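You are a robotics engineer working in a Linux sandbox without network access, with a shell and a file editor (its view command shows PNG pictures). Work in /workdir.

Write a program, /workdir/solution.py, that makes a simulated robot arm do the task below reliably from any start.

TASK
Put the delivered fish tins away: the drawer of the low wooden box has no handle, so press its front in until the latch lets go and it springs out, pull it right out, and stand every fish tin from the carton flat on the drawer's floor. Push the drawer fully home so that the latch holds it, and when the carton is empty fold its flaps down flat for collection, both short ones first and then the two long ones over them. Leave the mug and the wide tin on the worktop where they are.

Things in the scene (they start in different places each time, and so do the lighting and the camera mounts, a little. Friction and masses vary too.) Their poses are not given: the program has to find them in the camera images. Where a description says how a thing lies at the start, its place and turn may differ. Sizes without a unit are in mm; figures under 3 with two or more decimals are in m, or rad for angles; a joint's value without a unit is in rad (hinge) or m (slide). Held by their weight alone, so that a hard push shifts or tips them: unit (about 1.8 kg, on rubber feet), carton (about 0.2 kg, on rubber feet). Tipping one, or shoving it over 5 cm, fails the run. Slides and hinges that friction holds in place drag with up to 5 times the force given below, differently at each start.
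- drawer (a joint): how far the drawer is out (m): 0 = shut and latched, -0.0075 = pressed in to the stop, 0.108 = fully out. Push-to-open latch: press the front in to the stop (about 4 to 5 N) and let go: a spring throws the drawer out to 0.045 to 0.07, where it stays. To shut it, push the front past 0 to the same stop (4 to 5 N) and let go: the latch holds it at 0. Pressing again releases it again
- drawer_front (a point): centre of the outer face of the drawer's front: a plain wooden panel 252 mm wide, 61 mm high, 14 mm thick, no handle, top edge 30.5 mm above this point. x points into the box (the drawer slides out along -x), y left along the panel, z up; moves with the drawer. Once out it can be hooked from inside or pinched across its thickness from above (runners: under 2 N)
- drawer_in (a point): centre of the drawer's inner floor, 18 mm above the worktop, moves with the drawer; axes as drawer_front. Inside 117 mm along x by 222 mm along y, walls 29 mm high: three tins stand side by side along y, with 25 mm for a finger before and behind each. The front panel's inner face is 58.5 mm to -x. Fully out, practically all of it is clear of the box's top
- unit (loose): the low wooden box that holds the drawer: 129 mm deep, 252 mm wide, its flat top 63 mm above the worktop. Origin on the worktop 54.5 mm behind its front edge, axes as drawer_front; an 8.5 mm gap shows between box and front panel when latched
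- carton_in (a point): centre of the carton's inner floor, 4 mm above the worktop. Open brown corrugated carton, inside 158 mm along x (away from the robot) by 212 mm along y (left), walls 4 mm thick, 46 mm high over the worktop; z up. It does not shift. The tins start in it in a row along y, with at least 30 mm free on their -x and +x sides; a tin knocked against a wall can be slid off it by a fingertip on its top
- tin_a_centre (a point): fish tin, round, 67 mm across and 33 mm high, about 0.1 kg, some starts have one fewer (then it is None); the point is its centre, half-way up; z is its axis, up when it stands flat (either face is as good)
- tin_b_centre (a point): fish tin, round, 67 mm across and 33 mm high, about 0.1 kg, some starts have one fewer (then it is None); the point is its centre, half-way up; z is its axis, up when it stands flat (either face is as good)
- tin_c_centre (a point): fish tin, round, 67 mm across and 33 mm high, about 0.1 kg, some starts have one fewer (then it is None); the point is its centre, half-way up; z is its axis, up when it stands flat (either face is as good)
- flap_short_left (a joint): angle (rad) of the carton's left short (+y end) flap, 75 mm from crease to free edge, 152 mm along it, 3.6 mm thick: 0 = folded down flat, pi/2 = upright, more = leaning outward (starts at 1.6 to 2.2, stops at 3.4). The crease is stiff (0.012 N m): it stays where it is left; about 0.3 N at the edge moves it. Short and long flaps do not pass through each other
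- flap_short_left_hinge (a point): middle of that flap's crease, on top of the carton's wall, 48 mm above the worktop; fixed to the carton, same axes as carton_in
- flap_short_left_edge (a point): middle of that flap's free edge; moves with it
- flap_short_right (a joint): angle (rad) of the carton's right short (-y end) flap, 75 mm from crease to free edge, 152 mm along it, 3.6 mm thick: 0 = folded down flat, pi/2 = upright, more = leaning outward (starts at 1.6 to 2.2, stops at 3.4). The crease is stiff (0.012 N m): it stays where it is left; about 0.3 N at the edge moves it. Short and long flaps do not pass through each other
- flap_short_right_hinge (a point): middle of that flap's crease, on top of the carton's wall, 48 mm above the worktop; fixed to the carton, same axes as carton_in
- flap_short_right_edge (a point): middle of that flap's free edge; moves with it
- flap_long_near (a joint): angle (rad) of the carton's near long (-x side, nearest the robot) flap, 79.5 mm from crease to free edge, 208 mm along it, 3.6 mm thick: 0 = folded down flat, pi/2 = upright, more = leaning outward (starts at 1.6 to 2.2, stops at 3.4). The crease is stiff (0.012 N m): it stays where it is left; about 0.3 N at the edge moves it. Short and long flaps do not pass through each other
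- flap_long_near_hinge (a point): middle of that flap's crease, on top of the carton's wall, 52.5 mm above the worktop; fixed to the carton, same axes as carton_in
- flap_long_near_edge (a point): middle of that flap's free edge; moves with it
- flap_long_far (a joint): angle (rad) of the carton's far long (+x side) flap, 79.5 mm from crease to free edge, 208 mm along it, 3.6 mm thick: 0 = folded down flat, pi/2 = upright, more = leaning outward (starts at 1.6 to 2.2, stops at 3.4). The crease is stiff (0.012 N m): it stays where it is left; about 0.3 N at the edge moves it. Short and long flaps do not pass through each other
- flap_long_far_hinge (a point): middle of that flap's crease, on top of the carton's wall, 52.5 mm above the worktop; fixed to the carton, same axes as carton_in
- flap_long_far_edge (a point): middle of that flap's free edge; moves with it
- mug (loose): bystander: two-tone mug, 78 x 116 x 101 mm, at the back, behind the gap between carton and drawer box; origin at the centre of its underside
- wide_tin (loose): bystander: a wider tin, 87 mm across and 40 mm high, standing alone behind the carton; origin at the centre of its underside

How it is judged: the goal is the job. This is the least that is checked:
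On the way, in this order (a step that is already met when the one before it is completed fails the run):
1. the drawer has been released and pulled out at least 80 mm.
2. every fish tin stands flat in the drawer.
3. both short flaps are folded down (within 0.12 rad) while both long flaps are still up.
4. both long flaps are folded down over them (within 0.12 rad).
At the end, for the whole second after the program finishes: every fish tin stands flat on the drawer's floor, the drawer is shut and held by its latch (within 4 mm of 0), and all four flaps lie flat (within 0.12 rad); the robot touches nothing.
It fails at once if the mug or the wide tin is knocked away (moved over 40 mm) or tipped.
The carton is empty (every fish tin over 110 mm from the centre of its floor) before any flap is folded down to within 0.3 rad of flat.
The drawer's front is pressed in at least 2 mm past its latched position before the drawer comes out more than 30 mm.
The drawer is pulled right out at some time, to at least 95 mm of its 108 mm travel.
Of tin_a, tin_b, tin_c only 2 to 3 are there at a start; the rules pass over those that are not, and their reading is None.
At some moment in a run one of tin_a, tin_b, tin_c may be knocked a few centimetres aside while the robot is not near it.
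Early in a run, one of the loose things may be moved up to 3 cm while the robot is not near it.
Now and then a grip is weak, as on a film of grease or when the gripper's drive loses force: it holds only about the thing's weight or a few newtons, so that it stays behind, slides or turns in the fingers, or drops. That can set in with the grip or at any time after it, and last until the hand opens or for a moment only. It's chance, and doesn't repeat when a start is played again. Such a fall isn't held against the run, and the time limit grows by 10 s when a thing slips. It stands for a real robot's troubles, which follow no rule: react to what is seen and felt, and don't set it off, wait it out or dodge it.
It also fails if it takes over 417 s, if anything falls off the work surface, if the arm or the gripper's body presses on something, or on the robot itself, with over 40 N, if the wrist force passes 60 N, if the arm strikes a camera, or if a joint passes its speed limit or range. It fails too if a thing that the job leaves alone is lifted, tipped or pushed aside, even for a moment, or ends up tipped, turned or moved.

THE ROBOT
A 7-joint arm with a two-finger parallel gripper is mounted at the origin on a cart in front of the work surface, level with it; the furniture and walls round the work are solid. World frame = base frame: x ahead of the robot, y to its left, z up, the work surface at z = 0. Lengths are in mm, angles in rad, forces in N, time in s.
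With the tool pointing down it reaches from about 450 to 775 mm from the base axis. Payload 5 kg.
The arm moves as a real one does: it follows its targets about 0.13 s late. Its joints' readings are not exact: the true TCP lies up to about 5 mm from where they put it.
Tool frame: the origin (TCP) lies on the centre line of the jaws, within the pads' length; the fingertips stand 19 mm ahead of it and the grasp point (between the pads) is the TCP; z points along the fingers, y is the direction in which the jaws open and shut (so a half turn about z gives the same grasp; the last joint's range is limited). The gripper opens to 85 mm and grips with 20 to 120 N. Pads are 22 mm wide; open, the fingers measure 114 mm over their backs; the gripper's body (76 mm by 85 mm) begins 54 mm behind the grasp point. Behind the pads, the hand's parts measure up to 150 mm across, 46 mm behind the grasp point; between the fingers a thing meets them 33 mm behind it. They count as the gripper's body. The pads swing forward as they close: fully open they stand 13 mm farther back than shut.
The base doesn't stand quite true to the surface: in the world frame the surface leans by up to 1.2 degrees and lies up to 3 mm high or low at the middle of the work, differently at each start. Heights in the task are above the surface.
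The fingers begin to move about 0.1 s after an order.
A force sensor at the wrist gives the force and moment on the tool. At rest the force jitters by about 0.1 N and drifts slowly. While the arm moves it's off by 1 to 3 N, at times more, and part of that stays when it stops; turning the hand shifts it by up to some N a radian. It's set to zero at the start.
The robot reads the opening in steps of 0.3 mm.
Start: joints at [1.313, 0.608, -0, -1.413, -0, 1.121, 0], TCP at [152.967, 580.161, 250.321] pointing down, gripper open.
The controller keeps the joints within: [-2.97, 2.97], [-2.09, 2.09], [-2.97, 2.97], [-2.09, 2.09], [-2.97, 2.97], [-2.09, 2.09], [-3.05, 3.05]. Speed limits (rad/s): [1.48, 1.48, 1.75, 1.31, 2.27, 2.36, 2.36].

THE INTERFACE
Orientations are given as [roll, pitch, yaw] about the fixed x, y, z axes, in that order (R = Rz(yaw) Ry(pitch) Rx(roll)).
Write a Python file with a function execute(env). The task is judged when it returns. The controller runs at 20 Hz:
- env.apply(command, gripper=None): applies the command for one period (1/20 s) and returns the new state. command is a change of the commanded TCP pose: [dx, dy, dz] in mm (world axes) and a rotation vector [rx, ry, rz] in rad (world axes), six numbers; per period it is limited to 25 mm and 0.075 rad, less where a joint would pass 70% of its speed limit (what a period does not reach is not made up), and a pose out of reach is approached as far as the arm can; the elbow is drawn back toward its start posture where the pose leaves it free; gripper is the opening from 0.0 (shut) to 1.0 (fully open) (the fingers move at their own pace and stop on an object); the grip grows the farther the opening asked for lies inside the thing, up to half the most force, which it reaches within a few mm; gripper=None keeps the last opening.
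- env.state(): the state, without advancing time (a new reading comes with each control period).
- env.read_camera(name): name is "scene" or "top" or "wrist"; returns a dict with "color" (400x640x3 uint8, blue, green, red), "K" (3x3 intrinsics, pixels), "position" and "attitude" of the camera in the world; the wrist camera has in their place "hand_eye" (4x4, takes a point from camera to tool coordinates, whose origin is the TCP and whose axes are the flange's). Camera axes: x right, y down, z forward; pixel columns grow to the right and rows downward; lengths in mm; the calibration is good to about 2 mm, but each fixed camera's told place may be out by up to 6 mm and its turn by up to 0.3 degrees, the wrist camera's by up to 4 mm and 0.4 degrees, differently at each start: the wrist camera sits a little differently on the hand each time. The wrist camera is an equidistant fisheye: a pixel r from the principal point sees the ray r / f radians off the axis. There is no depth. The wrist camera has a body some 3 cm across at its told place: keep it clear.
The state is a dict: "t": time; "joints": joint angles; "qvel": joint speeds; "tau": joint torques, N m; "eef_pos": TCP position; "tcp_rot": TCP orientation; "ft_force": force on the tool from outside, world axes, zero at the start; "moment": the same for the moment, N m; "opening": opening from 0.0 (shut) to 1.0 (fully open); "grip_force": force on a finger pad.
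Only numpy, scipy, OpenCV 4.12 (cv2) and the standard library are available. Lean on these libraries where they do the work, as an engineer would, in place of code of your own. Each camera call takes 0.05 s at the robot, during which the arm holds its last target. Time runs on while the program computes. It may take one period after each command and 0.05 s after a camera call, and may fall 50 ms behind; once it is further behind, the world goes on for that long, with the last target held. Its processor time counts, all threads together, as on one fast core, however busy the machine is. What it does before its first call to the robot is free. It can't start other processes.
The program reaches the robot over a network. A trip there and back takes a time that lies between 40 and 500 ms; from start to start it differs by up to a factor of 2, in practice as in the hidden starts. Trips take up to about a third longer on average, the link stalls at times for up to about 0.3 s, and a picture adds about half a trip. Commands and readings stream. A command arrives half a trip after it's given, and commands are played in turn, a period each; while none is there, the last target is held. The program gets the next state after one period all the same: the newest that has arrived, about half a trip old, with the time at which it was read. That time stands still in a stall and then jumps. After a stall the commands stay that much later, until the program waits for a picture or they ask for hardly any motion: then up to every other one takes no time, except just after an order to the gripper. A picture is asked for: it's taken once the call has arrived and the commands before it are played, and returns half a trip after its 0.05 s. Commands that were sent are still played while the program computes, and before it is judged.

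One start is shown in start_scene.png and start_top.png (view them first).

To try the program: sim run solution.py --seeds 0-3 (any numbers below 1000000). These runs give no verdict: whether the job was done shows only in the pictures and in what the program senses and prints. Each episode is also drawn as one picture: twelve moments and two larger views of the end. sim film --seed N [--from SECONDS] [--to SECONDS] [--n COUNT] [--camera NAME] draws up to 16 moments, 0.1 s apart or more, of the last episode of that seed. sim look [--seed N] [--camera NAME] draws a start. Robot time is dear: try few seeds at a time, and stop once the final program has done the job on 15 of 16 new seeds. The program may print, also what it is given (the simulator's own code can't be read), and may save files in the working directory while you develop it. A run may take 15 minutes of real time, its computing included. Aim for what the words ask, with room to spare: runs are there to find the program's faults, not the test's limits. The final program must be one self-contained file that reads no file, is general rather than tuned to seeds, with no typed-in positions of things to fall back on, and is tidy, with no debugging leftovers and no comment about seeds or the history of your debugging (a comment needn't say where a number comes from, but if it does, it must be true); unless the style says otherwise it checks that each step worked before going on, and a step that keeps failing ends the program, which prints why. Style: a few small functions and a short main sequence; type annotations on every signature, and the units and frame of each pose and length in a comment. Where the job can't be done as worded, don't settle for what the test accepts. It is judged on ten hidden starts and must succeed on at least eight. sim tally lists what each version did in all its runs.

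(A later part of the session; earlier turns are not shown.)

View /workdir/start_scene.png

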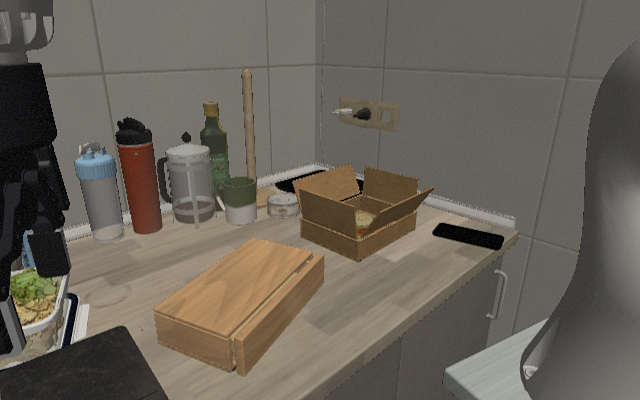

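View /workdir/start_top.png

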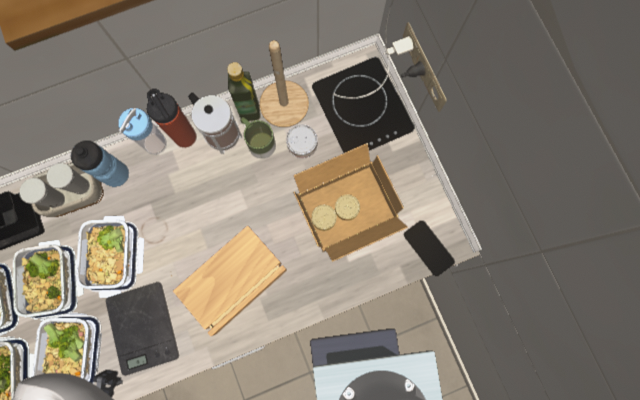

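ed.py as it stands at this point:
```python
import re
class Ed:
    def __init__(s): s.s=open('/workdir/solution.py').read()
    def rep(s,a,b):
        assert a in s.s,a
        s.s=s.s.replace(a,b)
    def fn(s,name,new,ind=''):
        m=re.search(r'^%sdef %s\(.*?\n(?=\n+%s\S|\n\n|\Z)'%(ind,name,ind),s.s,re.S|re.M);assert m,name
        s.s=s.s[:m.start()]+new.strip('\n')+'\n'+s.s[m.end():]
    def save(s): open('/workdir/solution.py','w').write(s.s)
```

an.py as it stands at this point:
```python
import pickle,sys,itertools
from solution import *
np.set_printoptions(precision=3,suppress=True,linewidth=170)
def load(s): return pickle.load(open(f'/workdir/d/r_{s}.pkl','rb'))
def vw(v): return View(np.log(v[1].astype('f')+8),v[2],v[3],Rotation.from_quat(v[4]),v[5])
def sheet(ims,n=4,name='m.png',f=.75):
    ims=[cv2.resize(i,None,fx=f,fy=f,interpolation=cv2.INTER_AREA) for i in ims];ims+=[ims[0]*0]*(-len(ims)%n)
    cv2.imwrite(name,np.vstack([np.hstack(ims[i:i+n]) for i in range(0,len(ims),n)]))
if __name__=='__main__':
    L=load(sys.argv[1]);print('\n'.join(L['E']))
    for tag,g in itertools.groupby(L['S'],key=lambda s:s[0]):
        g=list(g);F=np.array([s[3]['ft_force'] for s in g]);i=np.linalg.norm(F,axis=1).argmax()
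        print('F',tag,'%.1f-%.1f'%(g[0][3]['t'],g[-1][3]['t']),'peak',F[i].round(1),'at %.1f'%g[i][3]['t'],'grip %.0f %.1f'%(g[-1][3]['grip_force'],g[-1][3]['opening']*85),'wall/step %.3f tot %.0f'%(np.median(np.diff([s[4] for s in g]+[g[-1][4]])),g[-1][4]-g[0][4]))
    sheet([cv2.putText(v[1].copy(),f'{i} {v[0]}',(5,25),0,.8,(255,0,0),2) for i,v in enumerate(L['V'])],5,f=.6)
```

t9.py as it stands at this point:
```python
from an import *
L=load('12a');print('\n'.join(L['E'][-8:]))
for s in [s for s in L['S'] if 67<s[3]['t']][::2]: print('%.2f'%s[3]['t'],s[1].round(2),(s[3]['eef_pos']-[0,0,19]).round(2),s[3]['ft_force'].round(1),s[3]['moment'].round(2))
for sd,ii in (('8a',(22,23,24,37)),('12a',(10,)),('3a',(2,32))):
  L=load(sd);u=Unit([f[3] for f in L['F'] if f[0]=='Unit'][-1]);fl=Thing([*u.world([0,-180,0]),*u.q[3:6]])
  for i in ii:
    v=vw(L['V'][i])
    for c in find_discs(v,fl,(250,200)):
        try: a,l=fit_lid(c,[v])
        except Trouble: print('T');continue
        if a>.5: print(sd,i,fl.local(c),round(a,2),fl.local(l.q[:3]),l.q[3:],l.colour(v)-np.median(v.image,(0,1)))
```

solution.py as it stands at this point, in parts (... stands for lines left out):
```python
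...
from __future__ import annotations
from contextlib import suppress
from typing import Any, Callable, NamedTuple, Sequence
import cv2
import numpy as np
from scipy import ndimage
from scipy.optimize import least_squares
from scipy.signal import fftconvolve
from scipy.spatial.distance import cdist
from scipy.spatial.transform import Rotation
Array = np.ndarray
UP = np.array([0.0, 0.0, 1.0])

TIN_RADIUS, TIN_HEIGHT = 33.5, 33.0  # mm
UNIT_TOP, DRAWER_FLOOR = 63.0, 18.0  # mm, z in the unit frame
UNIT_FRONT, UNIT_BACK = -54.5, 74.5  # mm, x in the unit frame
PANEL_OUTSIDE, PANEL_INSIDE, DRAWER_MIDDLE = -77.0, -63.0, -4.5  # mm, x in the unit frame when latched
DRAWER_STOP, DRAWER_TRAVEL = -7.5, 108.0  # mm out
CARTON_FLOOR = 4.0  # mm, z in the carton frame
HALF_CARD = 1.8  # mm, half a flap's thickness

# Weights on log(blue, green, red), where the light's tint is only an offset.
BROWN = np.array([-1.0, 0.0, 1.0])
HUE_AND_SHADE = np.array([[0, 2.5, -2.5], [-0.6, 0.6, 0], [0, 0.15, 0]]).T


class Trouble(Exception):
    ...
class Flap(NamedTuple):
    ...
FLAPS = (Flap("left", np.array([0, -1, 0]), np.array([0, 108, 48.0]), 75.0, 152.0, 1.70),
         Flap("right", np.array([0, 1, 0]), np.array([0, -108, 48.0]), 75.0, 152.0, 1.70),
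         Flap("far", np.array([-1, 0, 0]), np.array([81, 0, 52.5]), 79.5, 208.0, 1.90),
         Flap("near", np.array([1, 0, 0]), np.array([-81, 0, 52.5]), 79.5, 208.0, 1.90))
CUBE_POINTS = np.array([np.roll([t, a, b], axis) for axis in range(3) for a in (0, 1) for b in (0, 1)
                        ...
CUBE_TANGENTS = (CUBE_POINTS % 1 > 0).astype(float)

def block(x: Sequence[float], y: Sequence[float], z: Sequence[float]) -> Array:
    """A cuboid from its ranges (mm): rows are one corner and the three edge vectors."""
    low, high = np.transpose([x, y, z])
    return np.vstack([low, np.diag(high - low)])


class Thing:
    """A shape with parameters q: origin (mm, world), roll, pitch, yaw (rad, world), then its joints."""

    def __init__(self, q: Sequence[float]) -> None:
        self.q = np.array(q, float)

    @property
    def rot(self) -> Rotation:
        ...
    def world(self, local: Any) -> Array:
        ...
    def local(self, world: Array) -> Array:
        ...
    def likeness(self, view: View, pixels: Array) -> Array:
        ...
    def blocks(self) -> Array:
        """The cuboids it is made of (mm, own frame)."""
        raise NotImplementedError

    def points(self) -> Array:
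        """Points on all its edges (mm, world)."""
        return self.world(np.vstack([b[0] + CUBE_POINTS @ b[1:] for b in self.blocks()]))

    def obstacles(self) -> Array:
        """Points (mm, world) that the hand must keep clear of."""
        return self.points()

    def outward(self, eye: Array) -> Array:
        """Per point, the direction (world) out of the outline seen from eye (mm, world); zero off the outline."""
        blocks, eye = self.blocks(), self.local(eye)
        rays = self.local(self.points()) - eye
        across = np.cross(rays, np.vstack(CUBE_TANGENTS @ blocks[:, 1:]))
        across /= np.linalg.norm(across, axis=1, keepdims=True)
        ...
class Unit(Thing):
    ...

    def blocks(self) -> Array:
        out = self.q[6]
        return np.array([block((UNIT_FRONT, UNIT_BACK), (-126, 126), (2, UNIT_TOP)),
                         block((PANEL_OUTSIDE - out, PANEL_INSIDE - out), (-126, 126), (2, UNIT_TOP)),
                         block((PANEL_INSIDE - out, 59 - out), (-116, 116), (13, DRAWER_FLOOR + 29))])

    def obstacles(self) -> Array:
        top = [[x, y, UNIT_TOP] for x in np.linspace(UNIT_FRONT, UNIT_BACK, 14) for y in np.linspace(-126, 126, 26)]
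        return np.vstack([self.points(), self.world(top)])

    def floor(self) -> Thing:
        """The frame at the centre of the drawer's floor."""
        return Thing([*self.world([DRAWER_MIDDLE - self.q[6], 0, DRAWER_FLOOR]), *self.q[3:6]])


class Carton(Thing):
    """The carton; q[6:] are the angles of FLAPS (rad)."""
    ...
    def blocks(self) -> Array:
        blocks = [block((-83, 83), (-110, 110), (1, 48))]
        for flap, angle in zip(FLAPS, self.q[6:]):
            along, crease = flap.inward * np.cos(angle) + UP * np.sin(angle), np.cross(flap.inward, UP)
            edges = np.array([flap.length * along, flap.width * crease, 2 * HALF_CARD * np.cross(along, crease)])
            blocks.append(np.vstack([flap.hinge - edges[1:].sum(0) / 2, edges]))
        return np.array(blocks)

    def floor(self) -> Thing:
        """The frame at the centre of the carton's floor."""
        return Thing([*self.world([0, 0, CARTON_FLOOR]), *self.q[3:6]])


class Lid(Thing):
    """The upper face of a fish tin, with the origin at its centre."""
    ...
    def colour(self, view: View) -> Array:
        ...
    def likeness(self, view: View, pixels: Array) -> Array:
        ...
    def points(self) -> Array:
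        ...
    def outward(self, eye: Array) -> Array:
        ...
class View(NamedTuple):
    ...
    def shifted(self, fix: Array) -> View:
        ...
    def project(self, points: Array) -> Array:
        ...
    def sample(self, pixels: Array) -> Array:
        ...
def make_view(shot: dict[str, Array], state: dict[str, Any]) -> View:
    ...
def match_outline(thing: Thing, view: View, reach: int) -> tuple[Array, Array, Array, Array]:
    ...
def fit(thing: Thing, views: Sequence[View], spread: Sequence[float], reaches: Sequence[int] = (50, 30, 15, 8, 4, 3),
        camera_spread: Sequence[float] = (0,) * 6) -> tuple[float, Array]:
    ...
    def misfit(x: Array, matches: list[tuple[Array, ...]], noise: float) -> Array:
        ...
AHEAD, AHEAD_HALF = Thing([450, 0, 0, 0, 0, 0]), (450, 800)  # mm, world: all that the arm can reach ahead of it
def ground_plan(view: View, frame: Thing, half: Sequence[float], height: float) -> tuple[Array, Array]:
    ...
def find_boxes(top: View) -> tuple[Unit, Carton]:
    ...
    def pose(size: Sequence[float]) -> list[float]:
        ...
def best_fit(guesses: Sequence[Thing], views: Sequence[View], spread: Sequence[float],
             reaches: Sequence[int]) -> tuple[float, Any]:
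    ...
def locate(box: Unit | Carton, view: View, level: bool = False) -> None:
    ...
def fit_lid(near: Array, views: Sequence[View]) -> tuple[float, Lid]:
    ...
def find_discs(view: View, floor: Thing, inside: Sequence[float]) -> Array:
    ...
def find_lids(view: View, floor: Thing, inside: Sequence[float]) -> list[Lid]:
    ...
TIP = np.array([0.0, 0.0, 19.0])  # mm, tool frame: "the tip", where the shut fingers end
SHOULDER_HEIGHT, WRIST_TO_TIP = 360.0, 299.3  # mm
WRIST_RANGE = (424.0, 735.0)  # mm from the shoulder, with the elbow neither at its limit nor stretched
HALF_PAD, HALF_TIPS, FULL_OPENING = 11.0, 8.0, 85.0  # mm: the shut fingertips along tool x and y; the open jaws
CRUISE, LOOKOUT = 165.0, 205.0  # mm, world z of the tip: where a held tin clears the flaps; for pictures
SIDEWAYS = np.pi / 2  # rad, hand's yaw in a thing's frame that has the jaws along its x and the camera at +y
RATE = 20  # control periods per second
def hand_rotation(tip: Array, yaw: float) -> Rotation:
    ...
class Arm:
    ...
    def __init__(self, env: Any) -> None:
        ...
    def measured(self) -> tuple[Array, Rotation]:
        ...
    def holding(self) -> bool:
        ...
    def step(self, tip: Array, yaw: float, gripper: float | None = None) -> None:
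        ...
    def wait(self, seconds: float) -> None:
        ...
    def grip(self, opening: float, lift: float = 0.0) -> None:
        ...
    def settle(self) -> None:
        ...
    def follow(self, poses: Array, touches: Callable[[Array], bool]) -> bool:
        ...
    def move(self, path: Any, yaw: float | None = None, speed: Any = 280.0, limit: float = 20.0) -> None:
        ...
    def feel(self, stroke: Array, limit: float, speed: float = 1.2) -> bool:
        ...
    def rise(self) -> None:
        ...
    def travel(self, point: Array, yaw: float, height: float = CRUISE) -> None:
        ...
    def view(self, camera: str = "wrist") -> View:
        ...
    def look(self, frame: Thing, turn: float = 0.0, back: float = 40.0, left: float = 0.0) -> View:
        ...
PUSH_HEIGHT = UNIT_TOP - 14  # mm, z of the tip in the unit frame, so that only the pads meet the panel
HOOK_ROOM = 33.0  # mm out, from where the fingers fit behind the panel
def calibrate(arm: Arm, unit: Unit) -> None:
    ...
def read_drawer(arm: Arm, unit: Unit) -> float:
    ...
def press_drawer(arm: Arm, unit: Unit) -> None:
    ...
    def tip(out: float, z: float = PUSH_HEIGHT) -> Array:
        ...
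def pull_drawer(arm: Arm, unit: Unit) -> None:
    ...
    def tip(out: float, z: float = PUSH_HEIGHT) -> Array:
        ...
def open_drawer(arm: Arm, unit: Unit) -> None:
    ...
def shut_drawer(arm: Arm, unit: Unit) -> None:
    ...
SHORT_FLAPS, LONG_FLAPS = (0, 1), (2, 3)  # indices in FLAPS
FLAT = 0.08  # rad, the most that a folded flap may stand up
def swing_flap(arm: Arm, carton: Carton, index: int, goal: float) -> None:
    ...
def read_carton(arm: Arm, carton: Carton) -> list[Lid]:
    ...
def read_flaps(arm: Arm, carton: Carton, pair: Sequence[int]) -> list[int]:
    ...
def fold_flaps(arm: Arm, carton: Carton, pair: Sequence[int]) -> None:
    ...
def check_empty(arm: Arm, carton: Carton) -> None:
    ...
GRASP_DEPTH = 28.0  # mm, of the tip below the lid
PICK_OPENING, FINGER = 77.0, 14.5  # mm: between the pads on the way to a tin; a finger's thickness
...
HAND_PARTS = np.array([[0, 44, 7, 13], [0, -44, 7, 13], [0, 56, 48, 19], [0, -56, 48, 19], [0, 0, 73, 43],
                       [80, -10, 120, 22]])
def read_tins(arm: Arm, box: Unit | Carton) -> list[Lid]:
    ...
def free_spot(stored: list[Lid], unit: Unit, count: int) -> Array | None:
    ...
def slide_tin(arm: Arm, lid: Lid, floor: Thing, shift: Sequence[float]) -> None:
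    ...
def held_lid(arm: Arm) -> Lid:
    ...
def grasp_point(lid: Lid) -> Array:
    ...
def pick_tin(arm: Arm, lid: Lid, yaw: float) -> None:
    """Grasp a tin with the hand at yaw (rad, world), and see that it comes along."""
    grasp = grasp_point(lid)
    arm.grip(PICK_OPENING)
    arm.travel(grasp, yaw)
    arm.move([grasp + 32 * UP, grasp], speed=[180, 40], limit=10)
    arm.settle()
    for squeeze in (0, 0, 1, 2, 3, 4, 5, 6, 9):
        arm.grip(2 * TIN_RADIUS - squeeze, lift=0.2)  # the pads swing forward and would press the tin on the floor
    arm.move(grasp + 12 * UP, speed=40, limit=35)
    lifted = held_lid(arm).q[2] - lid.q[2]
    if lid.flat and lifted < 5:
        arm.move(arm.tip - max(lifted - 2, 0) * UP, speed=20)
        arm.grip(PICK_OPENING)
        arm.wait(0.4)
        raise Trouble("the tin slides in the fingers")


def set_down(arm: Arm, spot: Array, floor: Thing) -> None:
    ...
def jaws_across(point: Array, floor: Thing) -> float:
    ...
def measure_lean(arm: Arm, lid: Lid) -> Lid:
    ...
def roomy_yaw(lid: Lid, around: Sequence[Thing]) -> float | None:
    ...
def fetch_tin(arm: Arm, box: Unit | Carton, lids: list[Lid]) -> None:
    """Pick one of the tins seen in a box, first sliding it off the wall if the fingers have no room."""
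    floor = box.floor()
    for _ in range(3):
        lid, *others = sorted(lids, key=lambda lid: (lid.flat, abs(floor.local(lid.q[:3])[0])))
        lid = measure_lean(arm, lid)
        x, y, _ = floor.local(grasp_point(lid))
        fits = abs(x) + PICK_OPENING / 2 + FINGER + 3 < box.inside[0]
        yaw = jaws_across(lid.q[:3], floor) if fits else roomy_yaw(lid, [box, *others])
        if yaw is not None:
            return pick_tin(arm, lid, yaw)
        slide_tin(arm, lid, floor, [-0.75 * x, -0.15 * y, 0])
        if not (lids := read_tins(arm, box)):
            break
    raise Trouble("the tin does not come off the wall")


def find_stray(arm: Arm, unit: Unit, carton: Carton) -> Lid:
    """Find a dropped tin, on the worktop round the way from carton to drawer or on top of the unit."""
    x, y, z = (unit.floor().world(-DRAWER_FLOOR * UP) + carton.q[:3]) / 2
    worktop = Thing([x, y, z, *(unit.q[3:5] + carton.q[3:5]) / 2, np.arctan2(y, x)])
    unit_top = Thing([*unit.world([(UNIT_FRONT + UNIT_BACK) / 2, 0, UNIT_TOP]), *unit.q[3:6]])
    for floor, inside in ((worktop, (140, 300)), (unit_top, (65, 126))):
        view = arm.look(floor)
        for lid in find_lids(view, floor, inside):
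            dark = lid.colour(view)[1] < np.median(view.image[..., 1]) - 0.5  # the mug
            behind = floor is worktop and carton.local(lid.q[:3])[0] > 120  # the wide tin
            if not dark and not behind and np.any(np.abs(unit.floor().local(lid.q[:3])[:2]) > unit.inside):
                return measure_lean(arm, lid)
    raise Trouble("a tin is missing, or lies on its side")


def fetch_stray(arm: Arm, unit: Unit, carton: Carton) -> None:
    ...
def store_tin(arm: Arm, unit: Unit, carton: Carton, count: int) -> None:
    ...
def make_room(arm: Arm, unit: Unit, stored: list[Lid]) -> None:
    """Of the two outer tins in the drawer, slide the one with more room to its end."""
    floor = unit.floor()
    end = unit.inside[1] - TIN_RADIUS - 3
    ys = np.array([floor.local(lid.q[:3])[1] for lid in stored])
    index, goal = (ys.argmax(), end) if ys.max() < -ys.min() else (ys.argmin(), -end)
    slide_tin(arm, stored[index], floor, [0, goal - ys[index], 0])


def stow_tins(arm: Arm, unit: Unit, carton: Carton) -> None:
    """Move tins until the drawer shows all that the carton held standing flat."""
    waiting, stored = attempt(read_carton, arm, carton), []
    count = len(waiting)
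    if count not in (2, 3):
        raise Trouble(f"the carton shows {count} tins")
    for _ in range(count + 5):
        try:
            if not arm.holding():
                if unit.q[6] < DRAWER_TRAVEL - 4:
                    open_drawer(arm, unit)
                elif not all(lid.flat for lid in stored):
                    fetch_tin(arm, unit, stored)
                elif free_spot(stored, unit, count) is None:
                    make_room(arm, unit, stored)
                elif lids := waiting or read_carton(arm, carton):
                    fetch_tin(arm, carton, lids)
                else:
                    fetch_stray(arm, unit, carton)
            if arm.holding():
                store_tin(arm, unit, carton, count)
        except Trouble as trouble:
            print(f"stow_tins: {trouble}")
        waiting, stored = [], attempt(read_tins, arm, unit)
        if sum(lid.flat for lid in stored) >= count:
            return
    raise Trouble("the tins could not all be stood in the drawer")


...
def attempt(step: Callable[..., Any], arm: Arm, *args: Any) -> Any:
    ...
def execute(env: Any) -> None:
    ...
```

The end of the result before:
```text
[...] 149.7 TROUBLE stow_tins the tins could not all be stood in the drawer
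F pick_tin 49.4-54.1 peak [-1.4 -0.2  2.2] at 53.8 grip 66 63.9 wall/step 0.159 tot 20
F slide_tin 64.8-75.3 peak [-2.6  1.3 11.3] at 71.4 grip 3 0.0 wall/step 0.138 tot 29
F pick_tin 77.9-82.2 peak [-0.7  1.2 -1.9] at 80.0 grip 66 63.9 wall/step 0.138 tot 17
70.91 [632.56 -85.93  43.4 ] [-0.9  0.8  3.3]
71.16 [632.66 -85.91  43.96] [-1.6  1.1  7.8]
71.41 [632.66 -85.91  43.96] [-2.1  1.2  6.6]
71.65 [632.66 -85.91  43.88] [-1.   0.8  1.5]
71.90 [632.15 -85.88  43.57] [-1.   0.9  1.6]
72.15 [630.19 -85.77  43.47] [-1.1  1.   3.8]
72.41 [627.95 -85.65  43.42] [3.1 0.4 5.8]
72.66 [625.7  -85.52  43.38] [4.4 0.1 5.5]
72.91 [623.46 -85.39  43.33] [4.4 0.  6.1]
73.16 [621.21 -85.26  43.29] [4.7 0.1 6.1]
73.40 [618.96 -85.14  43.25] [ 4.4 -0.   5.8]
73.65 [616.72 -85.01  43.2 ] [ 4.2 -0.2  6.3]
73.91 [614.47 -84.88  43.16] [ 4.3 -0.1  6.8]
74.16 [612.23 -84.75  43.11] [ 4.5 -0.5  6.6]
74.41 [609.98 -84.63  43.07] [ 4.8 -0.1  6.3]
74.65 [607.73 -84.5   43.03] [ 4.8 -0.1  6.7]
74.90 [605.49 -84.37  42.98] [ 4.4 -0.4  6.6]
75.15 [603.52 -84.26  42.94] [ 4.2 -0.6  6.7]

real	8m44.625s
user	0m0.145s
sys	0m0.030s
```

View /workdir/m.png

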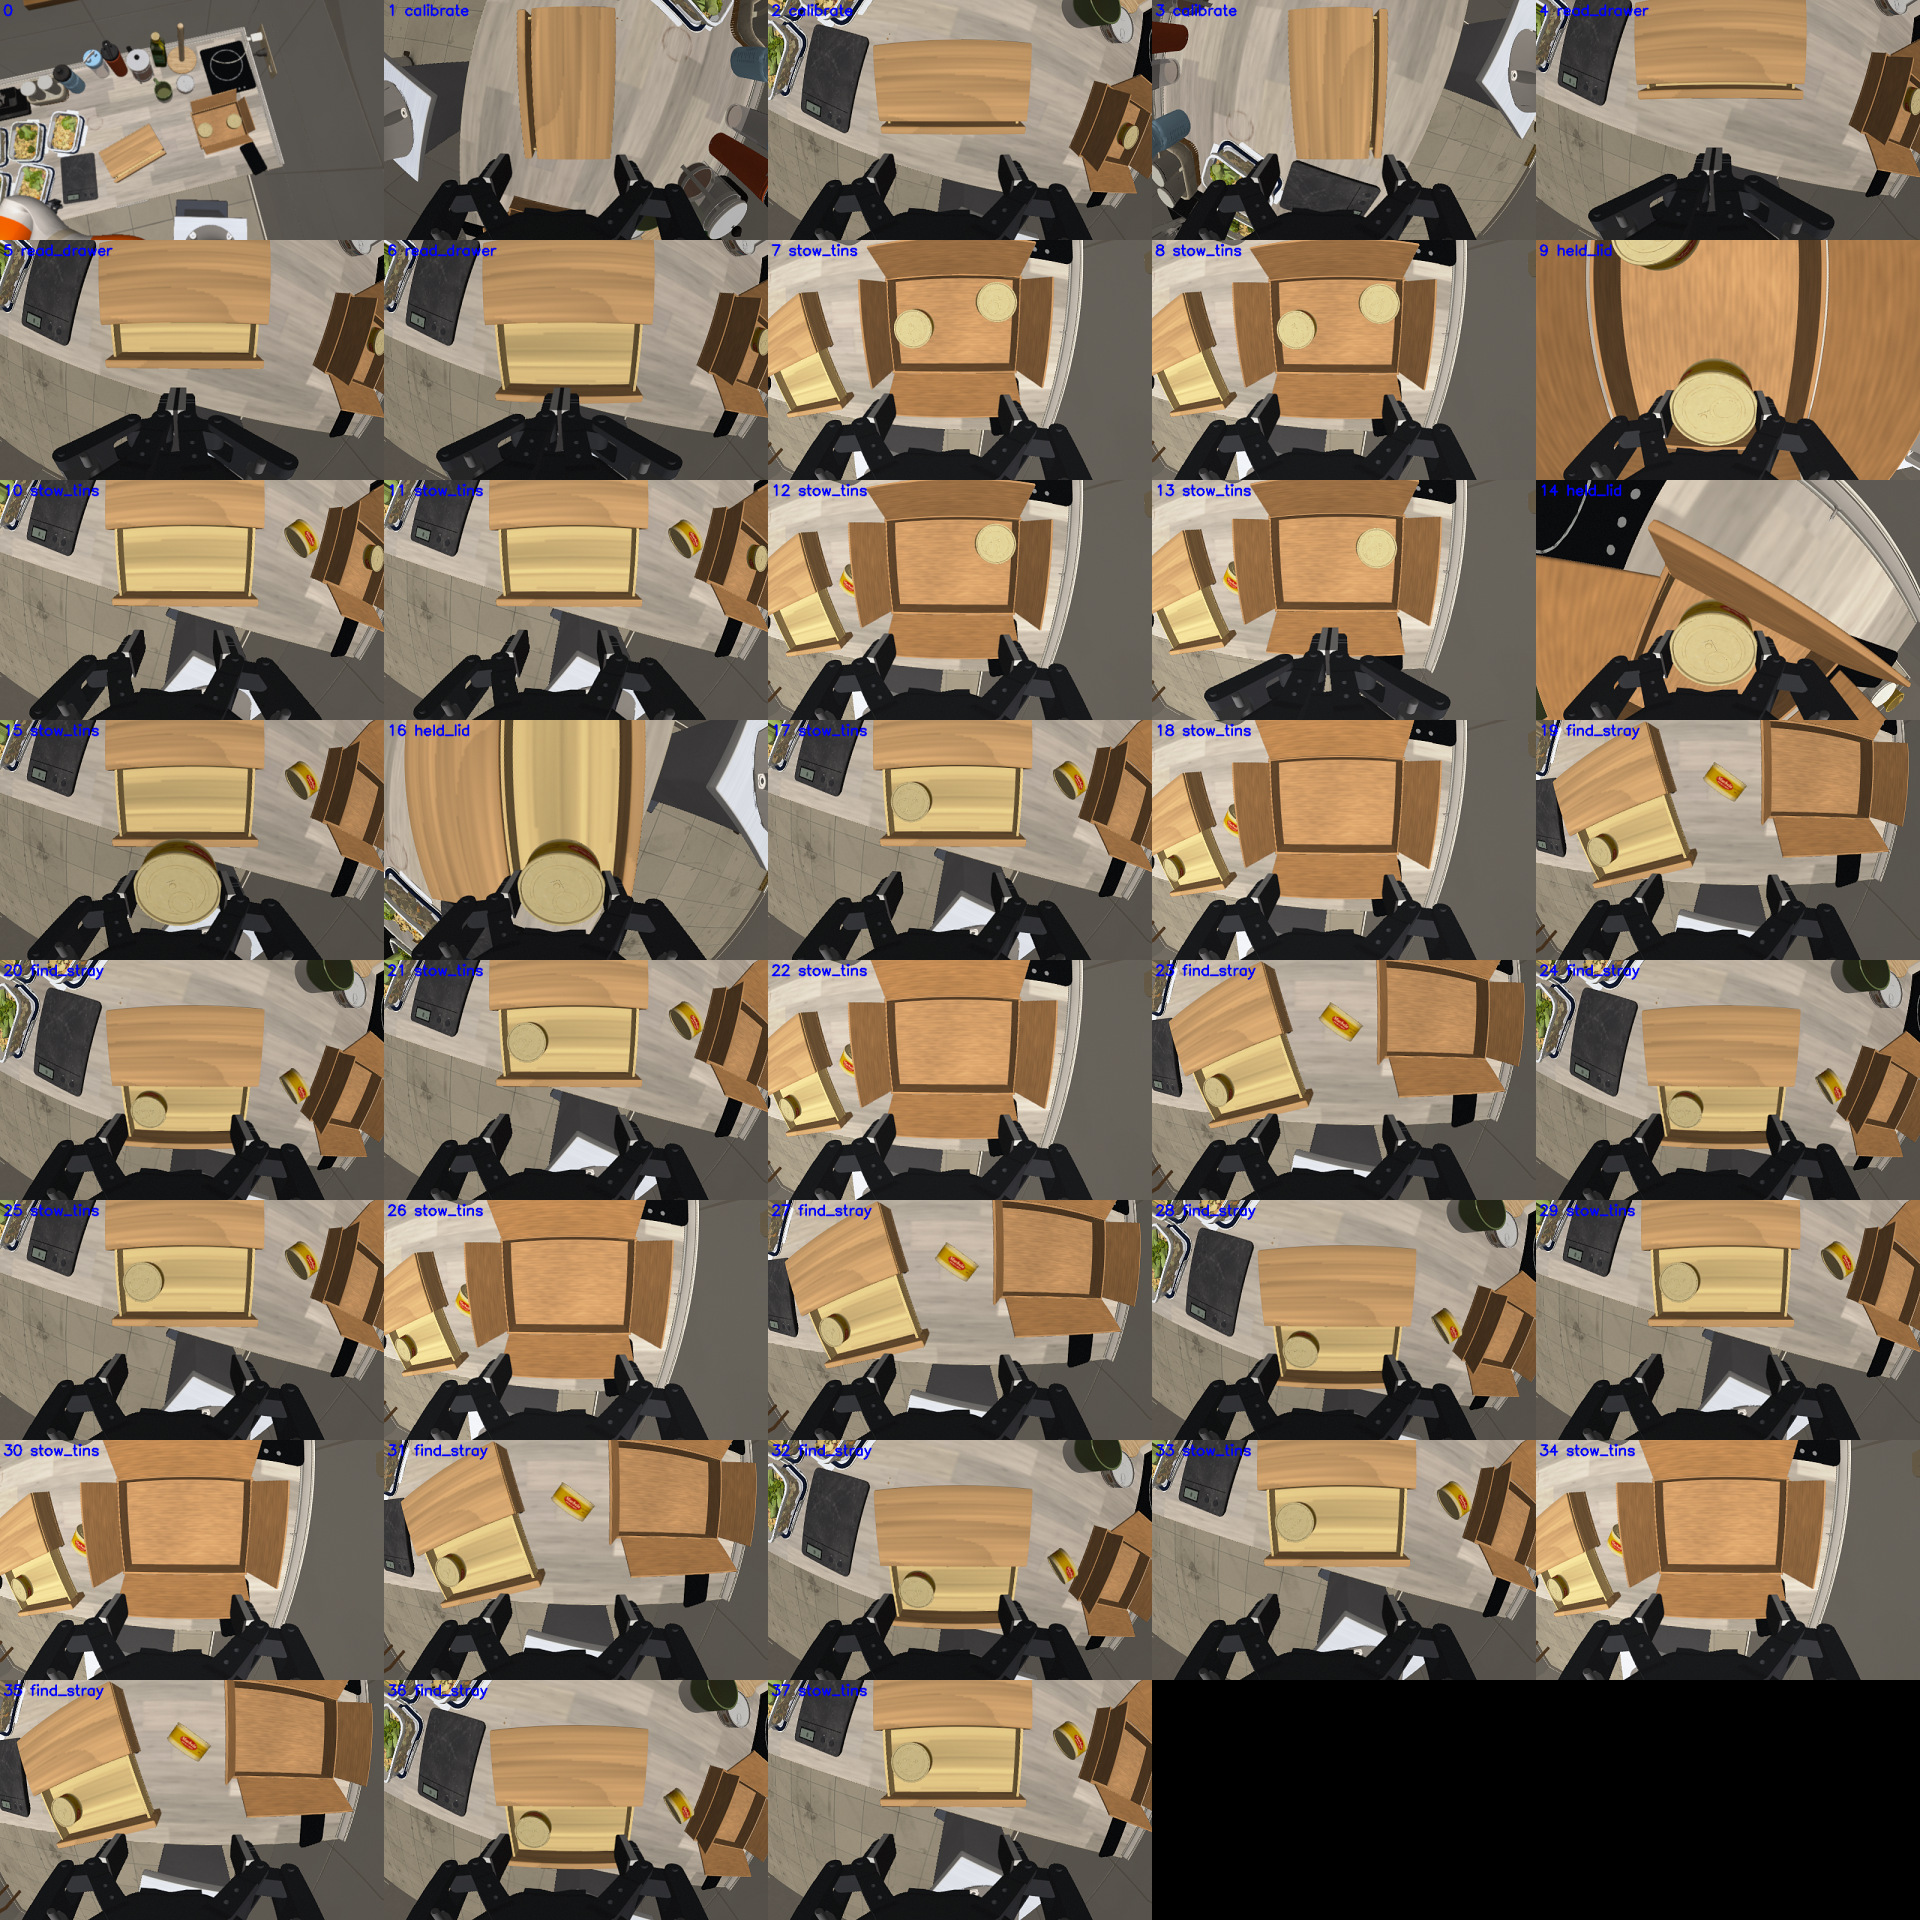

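```bash
cd /workdir; export OMP_NUM_THREADS=1; cp d/r_12.pkl d/r_12b.pkl; python3 - <<'E'
from ed import Ed
import re
e=Ed()
e.s=re.sub(r"# Fingers, knuckles.*?22\]\]\)\n",'''# Fingers, knuckles, body and camera as boxes: centre x (toward the camera) and y, half sizes, bottom; mm from the tip.
HAND_PARTS = np.array([[0, 46, 11, 7, 3], [0, -46, 11, 7, 3], [0, 0, 14, 62, 45], [0, 0, 38, 40, 68],
                       [80, -10, 26, 26, 112]])
''',e.s,flags=re.S)
e.rep('''    def obstacles(self) -> Array:
        top =''','''    def obstacles(self) -> Array:
        walls = self.floor().world(rectangle(self.inside, DRAWER_WALL))
        panel = rectangle((7, 126), UNIT_TOP) + [(PANEL_INSIDE + PANEL_OUTSIDE) / 2 - self.q[6], 0, 0]
        top =''')
e.rep("np.vstack([self.points(), self.world(top)])","np.vstack([self.points(), walls, self.world(panel), self.world(top)])")
e.rep("DRAWER_FLOOR + 29","DRAWER_FLOOR + DRAWER_WALL")
e.rep("CARTON_FLOOR = 4.0  # mm, z in the carton frame\n","CARTON_FLOOR = 4.0  # mm, z in the carton frame\nDRAWER_WALL, CARTON_WALL = 29.0, 44.0  # mm above their floors\n")
e.rep("(1, 48))","(1, CARTON_FLOOR + CARTON_WALL))")
e.rep('''    def floor(self) -> Thing:
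        """The frame at the centre of the carton's''','''    def obstacles(self) -> Array:
        return np.vstack([self.points(), self.floor().world(rectangle(self.inside, CARTON_WALL))])

    def floor(self) -> Thing:
        """The frame at the centre of the carton's''')
e.rep("class Thing:",'''def rectangle(half: Sequence[float], z: float) -> Array:
    """Points round a level rectangle with half sizes half (mm, x and y) at height z (mm)."""
    corners = np.array([[1, 1, 1], [1, -1, 1], [-1, -1, 1], [-1, 1, 1]]) * [*half, z]
    return np.vstack(np.linspace(corners, np.roll(corners, 1, axis=0), 70))


class Thing:''')
e.fn('roomy_yaw','''
def roomy_yaw(lid: Lid, around: Sequence[Thing], back: float = 0.0, stroke: Array = 0 * UP) -> float | None:
    """The hand's yaw (rad, world) with most room between the things around a tin, if there is enough.

    The hand is set back (mm, along the tool's x) from the tin's axis, and needs room after stroke (mm, world) too.
    """
    obstacles = np.vstack([thing.obstacles() - shift for thing in around for shift in (0, stroke)]) - grasp_point(lid)
    turns = SIDEWAYS * np.linspace(-1.5, 1.5, 49)
    yaws, room = around[0].q[5] + turns, []
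    for yaw in yaws:
        points = Rotation.from_euler("z", -yaw).apply(obstacles)[:, None] + [back, 0, 0]
        beside = np.max(np.abs(points[..., :2] - HAND_PARTS[:, :2]) - HAND_PARTS[:, 2:4], axis=-1)
        room.append(beside[points[..., 2] > HAND_PARTS[:, 4]].min(initial=25))
    return yaws[np.argmax(room - 0.2 * np.abs(turns))] if max(room) > 3 else None


def shift_tin(arm: Arm, lid: Lid, around: Sequence[Thing], stroke: Array) -> None:
    """Move a tin by stroke (mm, world), pinched off its axis if the things around demand it, or else by its lid."""
    for back in (0, 12, -12, 18, -18, 24, -24):
        if (yaw := roomy_yaw(lid, around, back, stroke)) is not None:
            close_on(arm, lid, yaw, back)
            arm.move(arm.tip + stroke, speed=50)
            arm.grip(PICK_OPENING)
            return arm.wait(0.4)
    slide_tin(arm, lid, around[0].q[5], stroke)
''')
e.fn('slide_tin','''
def slide_tin(arm: Arm, lid: Lid, yaw: float, stroke: Array) -> None:
    """Draw a tin by stroke (mm, world), the fingertips at yaw (rad, world) on the rear of its lid lest it tip."""
    direction = stroke / np.linalg.norm(stroke)
    rear = lid.q[:3] - (13 if lid.flat else 0) * direction
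    arm.grip(0)
    arm.travel(rear, yaw)
    arm.move(rear + (2.5 if lid.flat else 12) * UP, speed=150, limit=10)
    if not arm.feel(-18 * UP, 3.0, speed=1.0):
        raise Trouble("the tin's lid is not where it was seen")
    # Friction bends the arm off the lid when it drags toward the base, and onto it when it drags away.
    pressed = arm.tip - np.interp(direction @ rear / np.linalg.norm(rear), (-1, 0, 1), (0.45, 0.12, 0.03)) * UP
    with suppress(Trouble):  # if the tin sticks, the next look shows how far it came
        arm.move([pressed, pressed + stroke], speed=[2, 9], limit=18)
''')
e.fn('pick_tin','''
def close_on(arm: Arm, lid: Lid, yaw: float, back: float = 0.0) -> None:
    """Grasp a tin with the hand at yaw (rad, world), set back (mm, along the tool's x) from its axis."""
    grasp = grasp_point(lid) - back * np.array([np.cos(yaw), np.sin(yaw), 0])
    width = 2 * np.sqrt(TIN_RADIUS ** 2 - max(abs(back) - HALF_PAD, 0) ** 2)
    arm.grip(PICK_OPENING)
    arm.travel(grasp, yaw)
    arm.move([grasp + 40 * UP, grasp], speed=[180, 40], limit=10)
    arm.settle()
    for squeeze in (0, 0, 1, 2, 3, 4, 5, 6, 9):
        arm.grip(width - squeeze, lift=0.2)  # the pads swing forward and would press the tin on the floor


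def pick_tin(arm: Arm, lid: Lid, yaw: float) -> None:
    """Grasp a tin with the hand at yaw (rad, world), and see that it comes along."""
    close_on(arm, lid, yaw)
    arm.move(arm.tip + 10 * UP, speed=40, limit=35)
    lifted = held_lid(arm).q[2] - lid.q[2]
    if lid.flat and lifted < 5:
        arm.move(arm.tip - max(lifted - 2, 0) * UP, speed=20)
        arm.grip(PICK_OPENING)
        arm.wait(0.4)
        raise Trouble("the tin slides in the fingers")
''')
e.rep("slide_tin(arm, lid, floor, [-0.75 * x, -0.15 * y, 0])","shift_tin(arm, lid, [box, *others], floor.rot.apply([-0.8 * x, -0.15 * y, 0]))")
e.rep("first sliding it off","first moving it off")
e.rep("    slide_tin(arm, stored[index], floor, [0, goal - ys[index], 0])","    others = stored[:index] + stored[index + 1:]\n    shift_tin(arm, stored[index], [unit, *others], floor.rot.apply([0, goal - ys[index], 0]))")
e.rep("slide the one with","move the one with")
e.rep("def find_stray(",'''def find_labels(view: View, floor: Thing, inside: Sequence[float]) -> list[Thing]:
    """Frames on the vivid labels seen over a floor, with x along the tin's axis; inside is as in find_lids."""
    grid, colours = ground_plan(view, floor, inside, 1.5 * TIN_RADIUS)
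    patches, count = ndimage.label(ndimage.binary_closing(colours @ BROWN > np.median(view.image @ BROWN) + 0.9))
    labels = []
    for i in range(count):
        points = grid[patches == i + 1]
        centre, size, degrees = cv2.minAreaRect(points[:, :2].astype(np.float32))
        if 16 < min(size) < 42 and 48 < max(size) < 80:
            labels.append(Thing([*centre, points[:, 2].mean(), 0, 0, np.radians(degrees + 90 * (size[0] > size[1]))]))
    return labels


def topple_tin(arm: Arm, label: Thing, unit: Unit, carton: Carton) -> bool:
    """If the label shows from straight above, its tin is on its side: push it over where there is more room."""
    floor = Thing([*(label.q[:3] - 1.5 * TIN_RADIUS * UP), 0, 0, arm.yaw])
    for label in find_labels(arm.look(floor, back=75), floor, (70, 70)):
        in_drawer = np.all(np.abs(unit.floor().local(label.q[:3])[:2]) < unit.inside)
        z = 6 + DRAWER_FLOOR * in_drawer
        paths = [label.world(np.linspace([-36 * side, 0, z], [8 * side, 0, z], 9)) for side in (1, -1)]
        obstacles = np.vstack([unit.obstacles(), carton.obstacles()])
        high = obstacles[obstacles[:, 2] > label.q[2] + z - 3]
        paths = [path for path in paths if cdist(path[:, :2], high[:, :2]).min() > HALF_PAD + 5]
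        if paths:
            path = max(paths, key=lambda path: cdist([2 * path[-1] - path[0]], obstacles).min())
            arm.grip(0)
            arm.travel(path[0], arm.yaw + (label.q[5] - arm.yaw + SIDEWAYS) % np.pi - SIDEWAYS)
            arm.move(path[[0, -1]], speed=[100, 40], limit=10)
            arm.rise()
            arm.grip(FULL_OPENING)
            return True
    return False


def find_stray(''')
e.rep('''        view = arm.look(floor)
''','''        view = arm.look(floor)
        if any(topple_tin(arm, label, unit, carton) for label in find_labels(view, floor, inside)):
            view = arm.look(floor)
''')
e.rep('"a tin is missing, or lies on its side"','"a tin is missing"')
e.rep('''                    make_room(arm, unit, stored)
''','''                    make_room(arm, unit, stored)
''')
e.rep('''            arm.grip(PICK_OPENING)
            return arm.wait(0.4)
''','''            arm.grip(PICK_OPENING)
            arm.wait(0.4)
            return arm.rise()
''')
e.save()
E
cat > t9.py <<'E'
from an import *
for sd,ii in (('8a',(22,23,24)),('12b',(19,))):
  L=load(sd);u=Unit([f[3] for f in L['F'] if f[0]=='Unit'][-1]);fl=Thing([*u.world([-50,-180,0]),*u.q[3:6]])
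  for i in ii: print(sd,i,[l.q for l in find_labels(vw(L['V'][i]),fl,(140,300))])
for sh in (1.7,1.95):
  c=Carton([560,0,0,0,0,0,sh,sh,2.05,2.05])
  for x in (24,33,45,-45):
    r=[]
    for y in (0,30,50,62,72):
        l=Lid([560+x,y,37,0,0,0]);l.flat=True
        r.append(next(((b,round(np.degrees(w))) for b in (0,12,-12,18,-18,24,-24) if (w:=roomy_yaw(l,[c],b,np.array([-.8*x,-.15*y,0]))) is not None),None))
    print(sh,x,r)
E
python3 t9.py
```

```text
8a 22 [array([523.164, 226.946,  53.17 ,   0.   ,   0.   ,   2.255])]
8a 23 [array([522.525, 227.272,  53.167,   0.   ,   0.   ,   2.289])]
8a 24 [array([524.571, 226.803,  53.178,   0.   ,   0.   ,   2.255])]
12b 19 [array([314.296, 326.163,  48.316,   0.   ,   0.   ,   2.351]), array([482.541, 137.549,  52.629,   0.   ,   0.   ,   2.804])]
1.7 24 [(0, 135), (0, -135), (0, -45), (0, -62), (-12, -107)]
1.7 33 [(12, -45), (12, -45), (12, -51), (-12, -135), (-18, -124)]
1.7 45 [(18, -101), (18, -101), (-24, -135), (-18, -79), (-18, -73)]
1.7 -45 [(0, 0), (0, 0), (-12, -28), (-18, -39), (-24, -45)]
1.95 24 [(0, 135), (0, -135), (0, -45), (0, 56), (12, 62)]
1.95 33 [(12, -45), (12, -45), (12, -51), (-12, -135), (18, 56)]
1.95 45 [(18, -101), (18, -101), (18, -107), (18, 101), (18, 107)]
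1.95 -45 [(0, 0), (0, 0), (-12, -28), (18, 79), (18, 73)]
```

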